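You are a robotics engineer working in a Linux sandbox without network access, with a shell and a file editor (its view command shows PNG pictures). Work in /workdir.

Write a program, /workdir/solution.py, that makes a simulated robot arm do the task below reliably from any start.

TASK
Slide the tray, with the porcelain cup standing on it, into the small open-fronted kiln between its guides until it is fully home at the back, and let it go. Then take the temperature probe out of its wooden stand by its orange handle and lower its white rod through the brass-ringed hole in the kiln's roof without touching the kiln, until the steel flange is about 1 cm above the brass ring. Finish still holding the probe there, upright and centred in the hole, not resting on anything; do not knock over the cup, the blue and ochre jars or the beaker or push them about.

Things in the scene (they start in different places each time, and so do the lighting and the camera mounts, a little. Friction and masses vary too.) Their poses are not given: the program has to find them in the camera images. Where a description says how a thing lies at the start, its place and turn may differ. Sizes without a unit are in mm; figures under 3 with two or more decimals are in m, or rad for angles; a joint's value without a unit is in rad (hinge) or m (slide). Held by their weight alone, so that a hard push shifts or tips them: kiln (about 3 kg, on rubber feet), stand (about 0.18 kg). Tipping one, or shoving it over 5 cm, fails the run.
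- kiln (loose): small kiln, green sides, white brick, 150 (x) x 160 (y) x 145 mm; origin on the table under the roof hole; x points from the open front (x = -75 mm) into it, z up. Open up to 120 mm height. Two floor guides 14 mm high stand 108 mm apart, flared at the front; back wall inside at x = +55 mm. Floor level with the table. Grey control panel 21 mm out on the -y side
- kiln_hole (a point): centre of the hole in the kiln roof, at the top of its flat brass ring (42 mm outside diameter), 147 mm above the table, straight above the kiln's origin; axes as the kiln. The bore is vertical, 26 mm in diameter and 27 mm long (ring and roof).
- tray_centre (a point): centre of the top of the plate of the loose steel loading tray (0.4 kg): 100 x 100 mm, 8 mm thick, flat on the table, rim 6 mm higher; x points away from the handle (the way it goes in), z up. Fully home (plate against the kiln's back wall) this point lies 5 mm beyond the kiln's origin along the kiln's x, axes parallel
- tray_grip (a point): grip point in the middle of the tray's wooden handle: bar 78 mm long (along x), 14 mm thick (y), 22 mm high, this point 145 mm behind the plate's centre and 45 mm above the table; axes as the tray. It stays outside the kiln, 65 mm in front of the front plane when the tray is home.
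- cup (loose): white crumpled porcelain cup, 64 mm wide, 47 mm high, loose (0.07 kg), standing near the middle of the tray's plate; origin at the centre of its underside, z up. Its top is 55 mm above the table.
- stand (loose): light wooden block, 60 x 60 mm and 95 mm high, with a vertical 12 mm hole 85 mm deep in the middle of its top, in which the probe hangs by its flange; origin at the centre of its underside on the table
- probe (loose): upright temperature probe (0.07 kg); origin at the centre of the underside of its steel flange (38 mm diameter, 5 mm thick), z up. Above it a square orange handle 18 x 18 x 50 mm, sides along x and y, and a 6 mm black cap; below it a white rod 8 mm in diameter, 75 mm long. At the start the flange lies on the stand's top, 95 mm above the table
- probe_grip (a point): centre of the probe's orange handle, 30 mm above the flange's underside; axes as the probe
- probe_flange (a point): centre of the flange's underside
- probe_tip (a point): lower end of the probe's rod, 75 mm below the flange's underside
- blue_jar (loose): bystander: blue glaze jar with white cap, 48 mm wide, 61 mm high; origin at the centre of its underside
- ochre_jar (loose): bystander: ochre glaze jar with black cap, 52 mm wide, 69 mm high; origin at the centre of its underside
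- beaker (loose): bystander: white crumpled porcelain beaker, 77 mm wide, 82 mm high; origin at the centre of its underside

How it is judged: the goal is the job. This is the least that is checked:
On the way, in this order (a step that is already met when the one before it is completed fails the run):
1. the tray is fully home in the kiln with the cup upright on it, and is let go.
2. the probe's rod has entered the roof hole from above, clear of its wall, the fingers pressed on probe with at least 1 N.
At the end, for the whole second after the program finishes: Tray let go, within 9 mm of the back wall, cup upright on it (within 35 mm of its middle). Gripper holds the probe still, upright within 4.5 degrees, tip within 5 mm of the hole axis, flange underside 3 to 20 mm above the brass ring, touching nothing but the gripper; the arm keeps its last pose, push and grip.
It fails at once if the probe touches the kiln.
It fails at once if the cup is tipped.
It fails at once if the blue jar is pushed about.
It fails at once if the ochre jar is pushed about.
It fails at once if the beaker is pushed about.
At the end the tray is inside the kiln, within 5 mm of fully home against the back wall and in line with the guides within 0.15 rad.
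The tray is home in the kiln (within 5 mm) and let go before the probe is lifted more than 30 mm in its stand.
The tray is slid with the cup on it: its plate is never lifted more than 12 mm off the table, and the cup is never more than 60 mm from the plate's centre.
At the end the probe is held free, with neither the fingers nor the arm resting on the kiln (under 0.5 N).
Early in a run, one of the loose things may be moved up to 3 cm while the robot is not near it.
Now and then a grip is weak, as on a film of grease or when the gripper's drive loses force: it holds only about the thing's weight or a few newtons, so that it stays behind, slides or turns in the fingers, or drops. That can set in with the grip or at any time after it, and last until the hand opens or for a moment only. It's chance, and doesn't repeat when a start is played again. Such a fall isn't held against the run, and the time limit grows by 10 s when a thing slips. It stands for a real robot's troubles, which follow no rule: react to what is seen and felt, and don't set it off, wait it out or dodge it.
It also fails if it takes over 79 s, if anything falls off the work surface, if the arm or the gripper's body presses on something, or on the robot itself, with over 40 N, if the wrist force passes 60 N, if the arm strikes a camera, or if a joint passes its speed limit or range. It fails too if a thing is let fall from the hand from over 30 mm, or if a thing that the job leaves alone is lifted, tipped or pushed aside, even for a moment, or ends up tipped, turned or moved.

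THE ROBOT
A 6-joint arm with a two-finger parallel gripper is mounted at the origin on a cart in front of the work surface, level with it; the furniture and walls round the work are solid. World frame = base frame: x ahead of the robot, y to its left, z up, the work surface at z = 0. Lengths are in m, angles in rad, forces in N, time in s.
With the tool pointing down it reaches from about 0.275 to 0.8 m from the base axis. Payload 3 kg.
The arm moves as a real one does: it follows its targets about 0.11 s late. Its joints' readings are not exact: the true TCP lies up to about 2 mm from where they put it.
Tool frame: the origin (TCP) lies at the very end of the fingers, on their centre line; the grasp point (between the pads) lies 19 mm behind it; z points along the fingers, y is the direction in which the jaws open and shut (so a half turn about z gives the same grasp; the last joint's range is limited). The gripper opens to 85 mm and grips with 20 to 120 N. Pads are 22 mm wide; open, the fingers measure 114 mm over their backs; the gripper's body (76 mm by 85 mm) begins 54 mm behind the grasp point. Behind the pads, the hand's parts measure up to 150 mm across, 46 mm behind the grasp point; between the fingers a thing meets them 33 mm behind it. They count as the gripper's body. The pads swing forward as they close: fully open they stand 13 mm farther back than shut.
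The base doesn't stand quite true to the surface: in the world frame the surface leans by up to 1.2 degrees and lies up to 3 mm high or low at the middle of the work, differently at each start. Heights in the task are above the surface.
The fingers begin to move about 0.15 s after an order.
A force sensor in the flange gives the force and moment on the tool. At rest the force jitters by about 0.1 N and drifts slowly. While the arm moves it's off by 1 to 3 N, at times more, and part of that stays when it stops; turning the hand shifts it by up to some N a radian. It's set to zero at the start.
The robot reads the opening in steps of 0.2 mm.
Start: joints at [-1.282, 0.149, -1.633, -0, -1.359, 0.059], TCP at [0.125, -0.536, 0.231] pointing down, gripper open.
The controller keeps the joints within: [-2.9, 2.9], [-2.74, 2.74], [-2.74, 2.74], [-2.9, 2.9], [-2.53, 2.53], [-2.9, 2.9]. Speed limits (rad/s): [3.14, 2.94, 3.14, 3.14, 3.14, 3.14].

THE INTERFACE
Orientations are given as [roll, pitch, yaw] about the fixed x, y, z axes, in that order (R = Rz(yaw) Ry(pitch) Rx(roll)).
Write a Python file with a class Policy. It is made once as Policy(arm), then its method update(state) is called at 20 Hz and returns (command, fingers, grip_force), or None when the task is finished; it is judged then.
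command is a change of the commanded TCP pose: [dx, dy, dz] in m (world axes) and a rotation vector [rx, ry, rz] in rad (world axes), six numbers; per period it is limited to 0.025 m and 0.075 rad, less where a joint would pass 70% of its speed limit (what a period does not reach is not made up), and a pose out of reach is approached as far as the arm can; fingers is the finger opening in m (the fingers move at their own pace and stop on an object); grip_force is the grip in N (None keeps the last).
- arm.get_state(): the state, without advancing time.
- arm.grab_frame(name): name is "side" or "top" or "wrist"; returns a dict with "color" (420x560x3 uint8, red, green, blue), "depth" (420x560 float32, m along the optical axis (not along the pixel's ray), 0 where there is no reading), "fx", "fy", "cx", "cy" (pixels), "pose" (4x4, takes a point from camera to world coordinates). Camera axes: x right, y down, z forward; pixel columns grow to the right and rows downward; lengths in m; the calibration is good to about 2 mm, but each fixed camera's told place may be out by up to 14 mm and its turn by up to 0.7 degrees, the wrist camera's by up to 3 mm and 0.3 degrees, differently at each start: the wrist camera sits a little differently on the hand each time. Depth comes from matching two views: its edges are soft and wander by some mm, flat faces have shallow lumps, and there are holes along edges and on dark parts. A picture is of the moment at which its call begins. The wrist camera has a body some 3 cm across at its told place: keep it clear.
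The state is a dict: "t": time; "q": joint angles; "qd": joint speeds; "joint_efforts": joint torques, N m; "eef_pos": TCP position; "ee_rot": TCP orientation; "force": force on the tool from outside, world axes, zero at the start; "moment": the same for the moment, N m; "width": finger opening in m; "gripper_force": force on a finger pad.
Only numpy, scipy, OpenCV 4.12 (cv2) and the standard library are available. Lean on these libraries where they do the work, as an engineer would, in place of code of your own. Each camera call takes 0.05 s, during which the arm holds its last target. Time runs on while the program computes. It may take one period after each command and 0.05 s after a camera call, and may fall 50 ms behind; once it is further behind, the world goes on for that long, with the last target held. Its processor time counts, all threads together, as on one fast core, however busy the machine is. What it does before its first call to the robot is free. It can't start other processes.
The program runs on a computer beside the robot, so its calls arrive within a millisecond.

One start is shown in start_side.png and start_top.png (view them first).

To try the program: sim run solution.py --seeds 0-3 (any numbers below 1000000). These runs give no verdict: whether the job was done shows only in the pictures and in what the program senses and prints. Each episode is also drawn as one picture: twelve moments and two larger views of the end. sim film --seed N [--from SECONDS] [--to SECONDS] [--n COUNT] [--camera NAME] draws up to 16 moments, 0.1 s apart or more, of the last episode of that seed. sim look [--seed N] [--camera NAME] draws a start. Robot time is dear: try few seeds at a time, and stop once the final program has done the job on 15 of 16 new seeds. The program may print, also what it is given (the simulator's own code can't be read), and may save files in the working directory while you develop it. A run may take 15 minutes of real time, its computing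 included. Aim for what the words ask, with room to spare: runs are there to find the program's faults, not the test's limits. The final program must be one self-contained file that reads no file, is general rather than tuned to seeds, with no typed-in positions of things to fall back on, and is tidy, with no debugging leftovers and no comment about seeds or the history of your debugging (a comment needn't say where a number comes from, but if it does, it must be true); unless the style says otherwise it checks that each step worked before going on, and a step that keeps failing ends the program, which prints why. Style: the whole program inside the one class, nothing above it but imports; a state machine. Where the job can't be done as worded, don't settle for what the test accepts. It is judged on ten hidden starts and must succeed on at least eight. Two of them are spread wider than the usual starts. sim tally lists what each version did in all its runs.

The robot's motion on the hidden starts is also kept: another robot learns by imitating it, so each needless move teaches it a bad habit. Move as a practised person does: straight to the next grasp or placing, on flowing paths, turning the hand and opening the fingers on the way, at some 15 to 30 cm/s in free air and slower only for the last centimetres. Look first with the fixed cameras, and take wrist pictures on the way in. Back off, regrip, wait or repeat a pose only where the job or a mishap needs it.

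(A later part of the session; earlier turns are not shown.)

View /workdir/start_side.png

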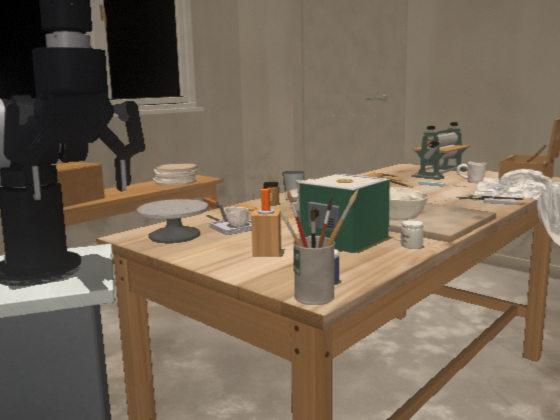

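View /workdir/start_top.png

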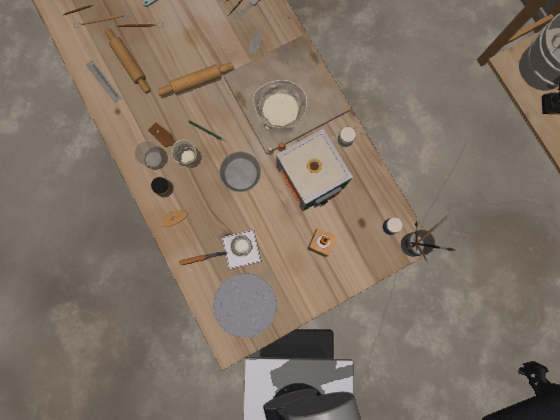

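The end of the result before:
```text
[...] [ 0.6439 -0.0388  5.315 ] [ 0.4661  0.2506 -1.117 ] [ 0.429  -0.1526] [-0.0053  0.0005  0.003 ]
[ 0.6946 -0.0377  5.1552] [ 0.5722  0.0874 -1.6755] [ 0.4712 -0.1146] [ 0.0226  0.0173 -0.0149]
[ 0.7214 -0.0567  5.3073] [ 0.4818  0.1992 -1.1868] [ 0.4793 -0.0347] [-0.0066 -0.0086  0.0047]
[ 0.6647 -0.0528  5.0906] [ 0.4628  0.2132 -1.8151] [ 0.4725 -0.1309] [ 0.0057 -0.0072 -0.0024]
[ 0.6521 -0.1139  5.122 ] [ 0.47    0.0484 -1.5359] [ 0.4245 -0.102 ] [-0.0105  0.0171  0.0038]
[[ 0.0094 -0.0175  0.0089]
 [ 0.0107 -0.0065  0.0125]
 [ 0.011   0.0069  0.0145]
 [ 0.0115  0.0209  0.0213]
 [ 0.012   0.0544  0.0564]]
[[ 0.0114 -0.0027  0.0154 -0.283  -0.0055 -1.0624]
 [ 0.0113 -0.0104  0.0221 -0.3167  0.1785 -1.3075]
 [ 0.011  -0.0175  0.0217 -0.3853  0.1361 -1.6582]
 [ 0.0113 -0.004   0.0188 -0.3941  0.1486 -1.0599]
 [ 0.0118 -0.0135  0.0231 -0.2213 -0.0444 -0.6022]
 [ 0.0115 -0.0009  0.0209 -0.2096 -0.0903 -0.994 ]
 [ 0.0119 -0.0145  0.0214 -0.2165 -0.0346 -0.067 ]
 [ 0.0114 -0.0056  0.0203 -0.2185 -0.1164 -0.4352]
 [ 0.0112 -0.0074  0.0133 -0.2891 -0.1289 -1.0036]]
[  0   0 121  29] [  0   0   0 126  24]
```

```bash
cd /workdir && cat solution.py
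```

```bash
cd /workdir && sim run solution.py --seeds 100-102
```

```text
import itertools
from types import SimpleNamespace

import cv2
import numpy as np
from scipy import ndimage
from scipy.interpolate import BSpline
from scipy.optimize import least_squares
from scipy.spatial.transform import Rotation


class Policy:
    """Slides the tray into the kiln, then holds the probe in the roof hole.

    A state machine. Each state is a generator method that yields one arm order per period
    and returns the name of the next state. Everything is in the table frame (the world frame
    set true to the measured surface). A hand pose is [x, y, z, yaw, pitch], with pitch 0
    pointing down; the pose of a thing on the table is [x, y, yaw].

    The job:   survey > reach_tray > grip_tray > slide_tray > release_tray > reach_probe
               > grip_probe > lift_probe > carry_probe > insert_probe > hold_probe
    Mishaps:   regrip_tray, back_off, set_probe_down, regrip_probe, find_probe, pick_up_probe
    """

    DT = 0.05
    # Hand
    GRASP_BACK = 0.019
    PAD_TIP_OPEN = np.array([0.011, 0.0, -0.013])
    OPENING = 0.046
    # Kiln
    KILN_HALF = np.array([0.075, 0.080])
    ROOF_Z = 0.145
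    RING_Z = 0.147
    HOME_X = 0.005
    # Tray
    PLATE_HALF = 0.050
    HANDLE_BACK = 0.145
    HANDLE_HALF = 0.039
    HANDLE_WIDTH = 0.014
    HANDLE_Z = 0.045
    HANDLE_TOP = 0.056
    # Probe
    STAND_Z = 0.095
    PROBE_GRIP = 0.030
    PROBE_WIDTH = 0.018
    ROD = 0.075
    FLANGE_GAP = 0.010
    # Motion
    CRUISE_Z = 0.29
    FREE_SPEED = 0.28
    TURN_RADIUS = 0.2
    TRAY_FORCE = 90.0
    PROBE_FORCE = 60.0
    FULL_FORCE = 120.0
    STOP_FORCE = 6.5
    # Obstacle map
    CELL = 0.004

    def __init__(self, arm):
        cv2.setNumThreads(1)
        self.arm = arm
        self.machine = self._run()
        self.tries = {}
        # What is known of the scene
        self.kiln = self.tray = self.probe = self.stand = self.ring = self.held = None
        self.heights = self.clearance = None
        self.plane, self.table_points = np.zeros(3), []
        # Cameras
        self.pixels = np.mgrid[:420, :560][::-1].astype(np.float32)
        self.camera_shift, self.top_frame, self.wood = np.zeros(3), None, {}
        self.next_picture, self.picture_next = 0.0, False
        # Orders
        self.opening, self.grip = 0.085, self.TRAY_FORCE
        self.steer_plane, self.stuck = np.zeros(3), 0

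    def update(self, state):
        self.state = state
        return next(self.machine, None)

    def _run(self):
        self.sent_pos = np.array(self.state["eef_pos"], float)
        self.sent_rot = Rotation.from_euler("xyz", self.state["ee_rot"]).as_matrix()
        self.pose = np.r_[self.sent_pos, self.state["ee_rot"][2], 0.0]
        self.start_yaw = self.pose[3]
        self._calibrate_wrist()
        name = "survey"
        while name != "done":
            name = yield from getattr(self, "_state_" + name)()

    def _give_up(self, why):
        print(f"Giving up: {why}.")
        return "done"

    def _retry(self, name, why, limit=4):
        """Returns the state to try again from, or ends the program if it keeps failing."""
        self.tries[why] = self.tries.get(why, 0) + 1
        if self.tries[why] > limit:
            return self._give_up(why)
        print(f"{self.state['t']:.1f} s: {why}; trying again.")
        return name

    # ------------------------------------------------------------------ states

    def _state_survey(self):
        """Finds everything with the top camera."""
        view = self._look("top")
        self.tray, self.probe = self._spot_tray(view), self._spot_probe(view)
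        self.kiln = None if self.tray is None else self._spot_kiln(view)
        if self.kiln is None or self.probe is None:
            yield from self._hold(0.3)
            return self._retry("survey", "the kiln, tray and probe are not all in view")
        self.first = SimpleNamespace(view=view, kiln=self.kiln, tray=self.tray)
        return "reach_tray"

    def _state_reach_tray(self):
        """One sweep past the kiln and down to the tray's handle, measuring both on the way."""
        start, goal = self.pose.copy(), self._tray_grasp()
        via = self.kiln[:2] * (1 - 0.07 / np.linalg.norm(self.kiln[:2]))
        turn = goal[3] - start[3]
        path = self._path([
            start, *self._rise(start, 0.26),
            np.r_[via - 0.1 * self._unit(goal[:2] - start[:2]), self.CRUISE_Z + 0.02, start[3] + 0.62 * turn, 0],
            np.r_[via + 0.1 * self._unit(goal[:2] - via), self.CRUISE_Z, start[3] + 0.85 * turn, 0],
            self._above(goal, 0.19), self._above(goal, 0.06), goal], tied=3)
        self.wrist_points, kilns, trays = [], [], []
        while not path.done:
            if path.left < 0.35:
                self.opening = self.OPENING
            want_kiln = path.left > 0.15 and self._in_sight(np.r_[self.kiln[:2], self.RING_Z], 50)
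            want_tray = 0.06 < path.left < 0.33 and self._in_sight(np.r_[goal[:2], self.HANDLE_TOP], 50)
            view = self._glance(0.3, mapping=True) if want_kiln or want_tray else None
            if view and want_kiln:
                self.kiln = self._agreed(kilns, self._measure_kiln(view, self.kiln), self.kiln)
                probe = None if want_tray else self._measure_probe(view, self.probe)
                if probe is not None:
                    self.probe[2] = probe[2]
            if view and want_tray:
                self.tray = self._agreed(trays, self._measure_tray(view, self.tray), self.tray)
                goal = self._tray_grasp()
            if path.left < 0.06 and not (kilns and trays):
                return self._retry("reach_tray", "the wrist camera did not find the kiln and the tray", 2)
            yield self._advance(path, goal, self._easing(path.left, 0.015, 0.08))
        return "grip_tray"

    def _state_grip_tray(self):
        """Closes on the handle; meanwhile checks that nothing has moved and plans the slide."""
        self.opening, self.grip = 0.0, self.TRAY_FORCE
        yield self._order(self.pose)
        if self.clearance is None:
            self._check_scene()
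        yield self._order(self.pose)
        self._tare()
        self.route = self._plan_slide()
        if not (yield from self._await_grip(self.HANDLE_WIDTH)):
            return self._retry("regrip_tray", "the fingers missed the tray's handle")
        return "slide_tray"

    def _state_slide_tray(self):
        """Slides the tray along its route, leaning on it only lightly, until it meets the back wall."""
        turns = self.route[:, 2] - self.route[0, 2]
        path = self._path([self.pose] + [np.r_[self._handle(tray), self.pose[2], self.pose[3] + turn, 0]
                                         for tray, turn in zip(self.route[1:], turns[1:])])
        ahead, aside = self._heading(self.kiln[2]), self._heading(self.kiln[2] + np.pi / 2)
        width, height = self.state["width"], self._hand()[2, 3]
        give, held, resisted, overrun = np.array([0, 0, 0.001, 0, 0]), None, 0, 0
        self.next_picture = 0.0
        while overrun < 6:
            force, hand = self._force(), self._hand()[:3, 3]
            to_go = self.HOME_X - self.HANDLE_BACK - self._local(hand[:2], self.kiln)[0]
            blocked = -force[:2] @ ahead > self.STOP_FORCE + 0.15 * max(force[2], 0)
            if blocked and to_go < 0.004:
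                return "release_tray"
            resisted = resisted + 1 if blocked or np.linalg.norm(force[:2]) > self.STOP_FORCE + 3 else 0
            if resisted >= 2:
                return self._retry("back_off", "the tray is caught on something", 3)

            view = self._glance(0.4)
            now = self._tray_in_hand(view) if view else None
            held = now if held is None else held
            slid = now is not None and (abs(now - held) > [0.004, 0.04]).any()
            if slid or abs(self.state["width"] - width) > 0.002 or self._grip_is_weak():
                return self._retry("regrip_tray", "the grip on the tray gave way", 6)

            # Yield to the table and the guides, and never lift the tray.
            lifted, side = max(hand[2] - height - 0.001, 0), force[:2] @ aside
            give[2] = np.clip(give[2] + 4e-5 * (force[2] - np.clip(force[2], 0, 5)) - 0.25 * lifted, -0.003, 0.003)
            if to_go < 0.13:
                give[:2] += 1.5e-4 * (side - np.clip(side, -2.5, 2.5)) * aside
            overrun += path.done
            speed = min(0.17, self._easing(path.left, 0.15, 0.1), self._easing(path.left, 0.022, 0.018))
            yield self._advance(path, speed=speed, offset=give)
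        return self._retry("regrip_tray", "the tray did not meet the back wall")

    def _state_regrip_tray(self):
        """Opens the hand, sees where the handle lies now and takes it afresh."""
        yield from self._let_go()
        hand = self._hand()
        guess = np.r_[hand[:2, 3] - self.HANDLE_BACK * hand[:2, 0], self.pose[3] + np.pi]
        tray = self._measure_tray(self._look("wrist"), guess)
        self.tray = guess if tray is None else tray
        goal = self._tray_grasp()
        if tray is None or np.linalg.norm(goal[:2] - self.pose[:2]) > 0.045:
            return "reach_tray"
        yield from self._follow([self.pose, (self.pose + goal) / 2, goal], 0.1)
        return "grip_tray"

    def _state_back_off(self):
        """Draws the tray back from what stopped it and lets go, to look at the kiln again."""
        self._stop()
        back = np.r_[0.025 * self._heading(self.pose[3]), 0, 0, 0]
        yield from self._follow([self.pose, self.pose + back / 2, self.pose + back], 0.08)
        yield from self._hold(0.15)
        yield from self._let_go()
        self.tray = np.r_[self.pose[:2] - self.HANDLE_BACK * self._heading(self.pose[3]), self.pose[3] + np.pi]
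        self.first.kiln, self.clearance = None, None
        return "reach_tray"

    def _state_release_tray(self):
        """Stops pushing and opens the hand."""
        self._stop()
        yield from self._let_go()
        self.tray = np.r_[self._placed(np.array([self.HOME_X, 0]), self.kiln), self.kiln[2]]
        self.tray_checked, self.stand = False, self.probe
        self.rings, self.ring = [], np.r_[self.kiln[:2], self.RING_Z]
        return "reach_probe"

    def _state_reach_probe(self):
        """Up from the tray, seeing that it stayed home, and down round the probe's handle."""
        start, goal = self.pose.copy(), self._probe_grasp(self.pose[3], 2.55)
        path = self._path([start, *self._rise(start, 0.24),
                           self._above(goal, 0.14), self._above(goal, 0.03), goal], tied=3)
        probes = []
        while not path.done:
            want_tray = not self.tray_checked and path.gone > 0.03
            want_probe = 0.035 < path.left < 0.25 and self._in_sight(self.probe[[0, 1, 3]] + [0, 0, 0.04], 20)
            view = self._glance(0.25) if want_tray or want_probe else None
            if view and want_tray:
                tray = self._measure_tray(view, self.tray)
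                self.tray_checked = tray is not None or path.gone > 0.2
                if tray is not None and self._local(tray[:2], self.kiln)[0] < self.HOME_X - 0.003:
                    self.tray = tray
                    return self._retry("reach_tray", "the tray is not home", 2)
            if view and want_probe:
                self.probe = self._agreed(probes, self._measure_probe(view, self.probe), self.probe)
                goal = self._probe_grasp(goal[3])
            if path.left < 0.07 and not probes:
                return self._retry("find_probe", "the probe is not where it was", 2)
            yield self._advance(path, goal, self._easing(path.left, 0.02, 0.08))
        return "grip_probe"

    def _state_grip_probe(self):
        """Closes on the upright probe, in its stand or, after a fall, in the roof hole."""
        if not (yield from self._take_probe()):
            return self._retry("regrip_probe", "the fingers missed the probe's handle")
        self.final_yaw = self.pose[3]
        return "hold_probe" if np.linalg.norm(self.probe[:2] - self.ring[:2]) < 0.015 else "lift_probe"

    def _state_lift_probe(self):
        """Draws the rod straight out of the stand: the first part of one path into the kiln."""
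        start, goal = self.pose.copy(), self._insertion()
        self.path = self._path([start, self._above(start, 0.02), self._above(start, 0.185),
                                self._above(goal, 0.15), self._above(goal, 0.065), goal], tied=3)
        while self.path.gone < self.ROD - 0.005:
            trouble = self._watch_probe(self._glance(0.2))
            if trouble or self._grip_is_weak():
                return self._retry("set_probe_down", "the grip on the probe gave way", 6)
            yield self._advance(self.path, speed=0.13)
        return "carry_probe"

    def _state_carry_probe(self):
        """Over to the kiln; goes on down only with the probe steady and its tip over the hole."""
        path, waited = self.path, 0.0
        while True:
            if self._watch_probe(self._glance(0.2)) == "lost":
                return self._retry("find_probe", "the probe fell out of the fingers")
            speed = self._easing(path.left, 0.085, 0.08)
            if path.left < self.ROD + 0.008:
                tip = self._held_point(self.ROD)
                if np.linalg.norm(tip[:2] - self.ring[:2]) < 0.005 and self._held_tilt() < 0.04 and self._steady(0.35):
                    return "insert_probe"
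                speed, waited = 0.0, waited + self.DT
                self._resync()
                if waited > 4:
                    return self._give_up("the probe will not line up with the hole")
            yield self._advance(path, self._insertion(), speed)

    def _state_insert_probe(self):
        """Lowers the rod through the hole."""
        while not self.path.done:
            if self._watch_probe(self._glance(0.2)) == "lost":
                return self._retry("find_probe", "the probe fell out of the fingers")
            yield self._advance(self.path, self._insertion(), min(self._easing(self.path.left, 0.01, 0.05), 0.08))
        return "hold_probe"

    def _state_hold_probe(self):
        """Ends once the probe is seen to hang still, upright and centred above the ring."""
        yield from self._hold(0.15)
        for _ in range(120):
            view = self._glance(0.15)
            if self._watch_probe(view) == "lost":
                return self._retry("find_probe", "the probe fell out of the fingers")
            off = self._held_point(self.ROD)[:2] - self.ring[:2]
            gap = self._held_point(0)[2] - self.ring[2]
            placed = np.linalg.norm(off) < 0.0025 and abs(gap - self.FLANGE_GAP) < 0.003 and self._held_tilt() < 0.03
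            if view and placed and self._steady(0.6) and abs(self.state["qd"]).max() < 0.01:
                print(f"Done at {self.state['t']:.1f} s: flange {gap * 1e3:.1f} mm above the ring, tip "
                      f"{np.linalg.norm(off) * 1e3:.1f} mm off the axis, tilt {np.degrees(self._held_tilt()):.1f} deg.")
< truncated lines 308-780 >
... np.linalg.inv(view.pose)[:3] @ grid, (2 * half + 1,) * 2,
                                   flags=cv2.INTER_LINEAR | cv2.WARP_INVERSE_MAP)

    def _spot_kiln(self, view):
        """The kiln in a top picture: a flat roof with a ring. Its front shows the red floor and faces the tray."""
        roof = abs(view.points[..., 2] - self.ROOF_Z) < 0.015
        for points in self._blobs(view, roof, 500):
            centre, size, angle = cv2.minAreaRect(points[:, :2].copy())
            if not 0.13 < min(size) <= max(size) < 0.21:
                continue
            guesses = [np.r_[centre, np.radians(angle) + k * np.pi / 2] for k in range(4)]
            floor = np.array([(x, y) for x in np.arange(-0.075, -0.055, 0.003) for y in np.arange(-0.04, 0.041, 0.01)])
            seen = [self._sample(view, view.redness, self._lifted(self._placed(floor, g), 0)).mean() for g in guesses]
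            facing = [-self._unit(self._local(self.tray[:2], g))[0] for g in guesses]
            return self._measure_kiln(view, guesses[np.argmax(seen + 0.08 * np.array(facing))], 18)
        return None

    def _measure_ring(self, view, guess):
        """Centre of the top of the brass ring, looked for within 5 cm of a guess."""
        near = view.points[::3, ::3].reshape(-1, 3)
        near = near[self._within(near, guess, 0.06) & (abs(near[:, 2] - self.ROOF_Z) < 0.012)]
        if len(near) < 30:
            return None
        z = np.median(near[:, 2]) + self.RING_Z - self.ROOF_Z
        cell, half = 0.00075, 100
        warmth = self._overhead(view, view.warmth, np.r_[guess, 0], z, cell, half)
        brass = np.clip((warmth + 0.1) / 0.4, 0, 1)
        radius = np.hypot(*np.mgrid[-36:37, -36:37]) * cell
        template = np.interp(radius, [0.015, 0.016, 0.0205, 0.0215, 0.025, 0.026], [0, 1, 1, -1, -1, 0])
        score = cv2.matchTemplate(brass, (template / template.clip(0).sum()).astype(np.float32), cv2.TM_CCORR)
        return np.r_[guess + (self._summit(score) + 36 - half) * cell, z] if score.max() > 0.55 else None

    def _measure_kiln(self, view, guess, least_support=36):
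        """The kiln's place from its ring, and its turn from its outline if enough of that shows."""
        ring = self._measure_ring(view, guess[:2])
        if ring is None:
            return None
        kiln = np.r_[ring[:2], guess[2]]
        eye = self._local(view.pose[:2, 3], kiln)
        rim, normals, heights = [], [], []
        for normal in np.array([(1, 0), (-1, 0), (0, 1), (0, -1)]):
            face_shows = eye @ normal > self.KILN_HALF @ abs(normal)
            if face_shows and normal[0] < 0:
                continue
            for along in np.linspace(-0.9, 0.9, 19):
                rim.append((normal + along * normal[::-1]) * self.KILN_HALF)
                normals.append(normal)
                heights.append(ring[2] - self.RING_Z + (0 if face_shows else self.ROOF_Z))
        rim, normals, heights = np.array(rim), np.array(normals), np.array(heights)
        for reach in (0.012, 0.006):
            scan = self._placed(rim[:, None] + np.linspace(-reach, reach, 33)[:, None] * normals[:, None], kiln)
            profile = self._sample(view, view.warmth, self._lifted(scan, heights[:, None]))
            rise = np.nan_to_num(ndimage.gaussian_filter1d(profile.clip(None, 0.05), 1.5, axis=1, order=1))
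            sharp = rise.max(1) > 0.012
            edge, normal = scan[np.arange(len(scan)), rise.argmax(1)][sharp], normals[sharp]

            def misfit(p):
                gaps = (self._local(edge, p) * normal).sum(1) - abs(normal) @ self.KILN_HALF - p[3]
                return np.r_[gaps, p[:2] - ring[:2], p[3]]

            fit = least_squares(misfit, np.r_[kiln, 0], loss="cauchy", f_scale=0.001, x_scale=[1, 1, 10, 1], max_nfev=8)
            kiln[2] = fit.x[2]
        return kiln if (abs(fit.fun) < 0.0015).sum() >= least_support else np.r_[ring[:2], guess[2]]

    def _spot_tray(self, view):
        """The tray in a top picture: a grey square with a red-brown bar at the right distance."""
        cell, half = 0.004, 125
        grey = np.clip(-view.warmth / 0.2, 0, 1) * ~(view.points[..., 2] > 0.07)
        brown = np.clip((view.warmth - 0.1) / 0.4, 0, 1)
        back = round(self.HANDLE_BACK / cell)
        best, tray = 0.3, None
        for yaw in np.arange(-np.pi, np.pi, np.radians(4)):
            centre = np.r_[view.pose[:2, 3], yaw]
            plate = self._overhead(view, grey, centre, 0.012, cell, half)
            bar = self._overhead(view, brown, centre, 0.05, cell, half)
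            square = 1.5 * cv2.blur(plate, (25, 25)) - 0.8 * cv2.blur(plate, (33, 33))
            ridge = cv2.blur(bar, (19, 3)) - 0.8 * cv2.blur(bar, (27, 11))
            _, score, _, (col, row) = cv2.minMaxLoc(square[:, back:].clip(0) * ridge[:, :-back])
            if score > best:
                best, tray = score, np.r_[self._placed((np.array([col + back, row]) - half) * cell, centre), yaw]
        return tray

    def _measure_tray(self, view, guess, whole=True):
        """The tray from the top of its handle in a wrist picture, or just from the handle's free end."""
        wood = (view.warmth > 0.1) & (abs(view.points[..., 2] - self.HANDLE_TOP) < 0.009)
        for points in self._blobs(view, wood & self._within(view.points, self._handle(guess), 0.11), 150):
            bar, size = self._fit_bar(points, guess[2])
            missing = 2 * self.HANDLE_HALF - size[0]
            if size[1] < 0.02 and -0.008 < missing < (0.008 if whole else 0.05):
                return np.r_[self._placed(np.array([self.HANDLE_BACK + (0 if whole else missing / 2), 0]), bar), bar[2]]
        return None

    @staticmethod
    def _blobs(view, mask, least):
        """The 3-D points of a mask's largest connected parts."""
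        _, labels, stats, _ = cv2.connectedComponentsWithStats(mask.astype(np.uint8))
        areas = stats[1:, cv2.CC_STAT_AREA]
        return [view.points[labels == i + 1] for i in np.argsort(-areas)[:4] if areas[i] >= least]

    def _fit_bar(self, points, yaw):
        """Pose, length and width of an oblong patch of points, heading roughly along a yaw."""
        line = cv2.fitLine(points[:, :2].copy(), cv2.DIST_HUBER, 0.005, 1e-5, 1e-3).ravel()
        bar = np.r_[line[2:], self._nearest(np.arctan2(line[1], line[0]), yaw, np.pi)]
        low, high = np.percentile(self._local(points[:, :2], bar), [1, 99], axis=0)
        return np.r_[self._placed((low + high) / 2, bar), bar[2]], high - low

    def _tray_in_hand(self, view):
        """How far along the fingers the handle sits and how it is turned."""
        guess = np.r_[view.hand[:2, 3] - self.HANDLE_BACK * view.hand[:2, 0], np.arctan2(*-view.hand[1::-1, 0])]
        tray = self._measure_tray(view, guess, whole=False)
        if tray is None:
            return None
        return np.array([self._local(self._handle(tray), guess)[0], tray[2] - guess[2]])

    @staticmethod
    def _agreed(sightings, new, otherwise):
        """Adds a sighting; returns the median of the last few that agree with the newest."""
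        if new is None:
            return otherwise
        sightings[:] = [s for s in sightings[-3:] if np.linalg.norm(s[:2] - new[:2]) < 0.006] + [new]
        return np.median(sightings, axis=0)

    def _spot_probe(self, view):
        """The probe in a top picture: an orange spot on a wooden block."""
        centre, cell, half = np.r_[view.pose[:2, 3], 0], 0.003, 170
        orange = 0.1 + np.clip((view.redness - 0.18) / 0.2, 0, 1)
        block = ((abs(view.points[..., 2] - 0.115) < 0.045) & (view.warmth > 0)).astype(np.float32)
        score = (cv2.GaussianBlur(self._overhead(view, orange, centre, 0.13, cell, half), (0, 0), 3)
                 * cv2.blur(self._overhead(view, block, centre, self.STAND_Z, cell, half), (21, 21)))
        _, best, _, spot = cv2.minMaxLoc(score)
        return np.r_[self._placed((np.array(spot) - half) * cell, centre), 0, self.STAND_Z] if best > 0.03 else None

    def _measure_probe(self, view, guess):
        """[x, y, yaw, height of its seat] of an upright probe: a square fitted to the points on its handle."""
        near = self._within(view.points, guess, 0.09)
        points, red = view.points[near], view.redness[near] > 0.1
        rise = points[:, 2] - guess[3]
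        top = points[red & (abs(rise - 0.052) < 0.008), :2]
        if len(top) < 30:
            return None
        xy = np.median(top, axis=0)
        radius = np.linalg.norm(points[:, :2] - xy, axis=1)
        seat = rise[(abs(radius - 0.026) < 0.003) & (abs(rise) < 0.012)]
        sides = points[red & (radius < 0.025) & (abs(rise - 0.03) < 0.018), :2]
        if len(seat) < 20 or len(sides) < 40:
            return None
        top = top[np.linalg.norm(top - xy, axis=1) < 0.025]
        sides, top = sides[::1 + len(sides) // 200], top[::1 + len(top) // 200]

        def misfit(p):
            return np.r_[self._box_distance(self._local(sides, p), self.PROBE_WIDTH / 2 - 0.003) - 0.003,
                         self._box_distance(self._local(top, p), self.PROBE_WIDTH / 2 - 0.001).clip(0)]

        fit = min((least_squares(misfit, np.r_[xy, yaw], loss="soft_l1", f_scale=5e-4, x_scale=[1, 1, 100], max_nfev=10)
                   for yaw in (0, np.pi / 4)), key=lambda f: f.cost)
        if np.median(abs(fit.fun[:len(sides)])) > 0.0015:
            return None
        return np.r_[fit.x[:2], self._nearest(fit.x[2], guess[2], np.pi / 2), guess[3] + np.median(seat)]

    def _measure_lying_probe(self, view):
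        """[x, y, heading of the rod, z, height of what it lies on] for the handle of a lying probe."""
        orange = (view.redness > 0.15) & (view.points[..., 2] > 0.008) & (view.points[..., 2] < 0.2)
        for points in self._blobs(view, orange, 200):
            bar, size = self._fit_bar(points, 0.0)
            if not (0.036 < size[0] < 0.058 and 0.011 < size[1] < 0.028):
                continue
            near = view.points[self._within(view.points, bar, 0.05)]
            along, across = self._local(near[:, :2], bar).T
            top = np.median(near[(abs(along) < 0.012) & (abs(across) < 0.005), 2])
            flange = (abs(abs(along) - 0.028) < 0.007) & (abs(across) < 0.012)
            flange &= abs(near[:, 2] - top - 0.012) < 0.008
            if flange.sum() > 5:
                heading = bar[2] + np.pi * (np.median(along[flange]) < 0)
                return np.r_[bar[:2], heading, top - self.PROBE_WIDTH / 2, self.ROOF_Z if top > self.ROOF_Z else 0]
        return None

    def _probe_in_hand(self, view):
        """[x, y, z, tilt] of the held probe's flange in the tool frame, from its handle's near face and its flange."""
        points = self._apply(np.linalg.inv(view.hand), view.points[180:, 230:400])
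        close = (abs(points - [0, 0, -0.005]) < [0.05, 0.014, 0.055]).all(2)
        redness = cv2.medianBlur(view.redness[180:, 230:400], 3)
        count, labels = cv2.connectedComponents((close & (redness > 0.08)).astype(np.uint8))
        orange = labels == np.argmax(np.bincount(labels.ravel(), (redness ** 2 * (labels > 0)).ravel()))
        if count < 2 or orange.sum() < 400:
            return None
        y = np.percentile(points[orange, 1], [3, 97]).mean()
        middle = close & (abs(points[..., 1] - y) < 0.004)
        face = points[middle & orange][:, ::2]
        for _ in range(2):
            if len(face) < 60:
                return None
            line = cv2.fitLine(face.astype(np.float32), cv2.DIST_WELSCH, 0.002, 1e-5, 1e-3).ravel()
            axis = np.r_[line[2:], self._nearest(np.arctan2(line[1], line[0]), np.pi / 2, np.pi)]
            along = self._local(face, axis)[:, 0]
            low = np.percentile(along, 99)
            face = face[(along > low - 0.041) & (along < low - 0.002)]
        steel = self._local(points[middle & ~orange][:, ::2], axis)
        flange = steel[(abs(steel[:, 1] + 0.0065) < 0.0045) & (abs(steel[:, 0] - low) < 0.01), 0]
        if len(flange) < 20:
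            return None
        x, z = self._placed(np.array([np.percentile(flange, 35) + 0.005, self.PROBE_WIDTH / 2]), axis)
        return np.array([x, y, z, np.pi / 2 - axis[2]])

    # ------------------------------------------------------------------ geometry

    def _project(self, view, points):
        image = self._apply(np.linalg.inv(view.pose), points) @ view.K.T
        return image[..., :2] / image[..., 2:]

    def _sample(self, view, image, points):
        """Image values at 3-D points; NaN outside the picture."""
        pixels = np.moveaxis(self._project(view, points), -1, 0)[::-1]
        return ndimage.map_coordinates(image, pixels, order=1, cval=np.nan)

    @staticmethod
    def _summit(score):
        """Column and row of a map's maximum, to a fraction of a cell."""
        row, col = np.array(np.unravel_index(score[1:-1, 1:-1].argmax(), np.array(score.shape) - 2)) + 1
        a, b, c = np.array([score[row, col - 1:col + 2], score[row - 1:row + 2, col]]).T
        return np.array([col, row]) + np.clip(0.5 * (a - c) / np.minimum(a - 2 * b + c, -1e-9), -1, 1)

    @staticmethod
    def _table_frame(plane):
        """Takes table coordinates to world coordinates."""
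        frame = np.eye(4)
        frame[:3, :3] = Rotation.from_rotvec([plane[1], -plane[0], 0]).as_matrix()
        frame[2, 3] = plane[2]
        return frame

    @staticmethod
    def _matrix(pose):
        frame = np.eye(4)
        frame[:3, :3], frame[:3, 3] = Rotation.from_euler("xyz", [np.pi, pose[4], pose[3]]).as_matrix(), pose[:3]
        return frame

    @staticmethod
    def _apply(frame, points):
        return points @ frame[:3, :3].T + frame[:3, 3]

    @staticmethod
    def _placed(xy, pose):
        c, s = np.cos(pose[2]), np.sin(pose[2])
        return xy @ np.array([[c, s], [-s, c]]) + pose[:2]

    @staticmethod
    def _local(xy, pose):
        c, s = np.cos(pose[2]), np.sin(pose[2])
        return (xy - pose[:2]) @ np.array([[c, -s], [s, c]])

    @staticmethod
    def _lifted(xy, z):
        return np.concatenate([xy, np.broadcast_to(z, xy.shape[:-1])[..., None]], axis=-1)

    @staticmethod
    def _above(pose, height):
        return pose + [0, 0, height, 0, 0]

    @staticmethod
    def _box_distance(xy, half):
        """Signed distance from a rectangle centred on the origin."""
        beyond = abs(xy) - half
        return np.linalg.norm(beyond.clip(0), axis=-1) + beyond.max(-1).clip(None, 0)

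    @staticmethod
    def _within(points, centre, half):
        return (abs(points[..., 0] - float(centre[0])) < half) & (abs(points[..., 1] - float(centre[1])) < half)

    @staticmethod
    def _heading(yaw):
        return np.array([np.cos(yaw), np.sin(yaw)])

    @staticmethod
    def _unit(vector):
        return vector / max(np.linalg.norm(vector), 1e-9)

    @staticmethod
    def _nearest(angle, to, period=2 * np.pi):
        return angle + period * np.round((to - angle) / period)
```

```text
seed 100: ran (18.15 s, 0.1 s of it while the program computed)
  peaks (forces smoothed over 0.04 s; joint_speed as a share of its limit): {'wrist_N': 12.47, 'joint_speed': 0.34}
  printed:
    Done at 16.8 s: flange 10.5 mm above the ring, tip 0.3 mm off the axis, tilt 0.0 deg.
seed 101: ran (17.27 s, 0.12 s of it while the program computed)
  peaks (forces smoothed over 0.04 s; joint_speed as a share of its limit): {'wrist_N': 16.04, 'joint_speed': 0.34}
  printed:
    Done at 15.9 s: flange 10.6 mm above the ring, tip 0.1 mm off the axis, tilt 0.1 deg.
seed 102: ran (16.91 s, 0.11 s of it while the program computed)
  peaks (forces smoothed over 0.04 s; joint_speed as a share of its limit): {'wrist_N': 17.92, 'joint_speed': 0.33}
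  printed:
    Done at 15.6 s: flange 10.5 mm above the ring, tip 0.3 mm off the axis, tilt 0.0 deg.
seed 100 drawn, picture: /workdir/pics/film_34_100.png
seed 101 drawn, picture: /workdir/pics/film_34_101.png
seed 102 drawn, picture: /workdir/pics/film_34_102.png
3 run
```

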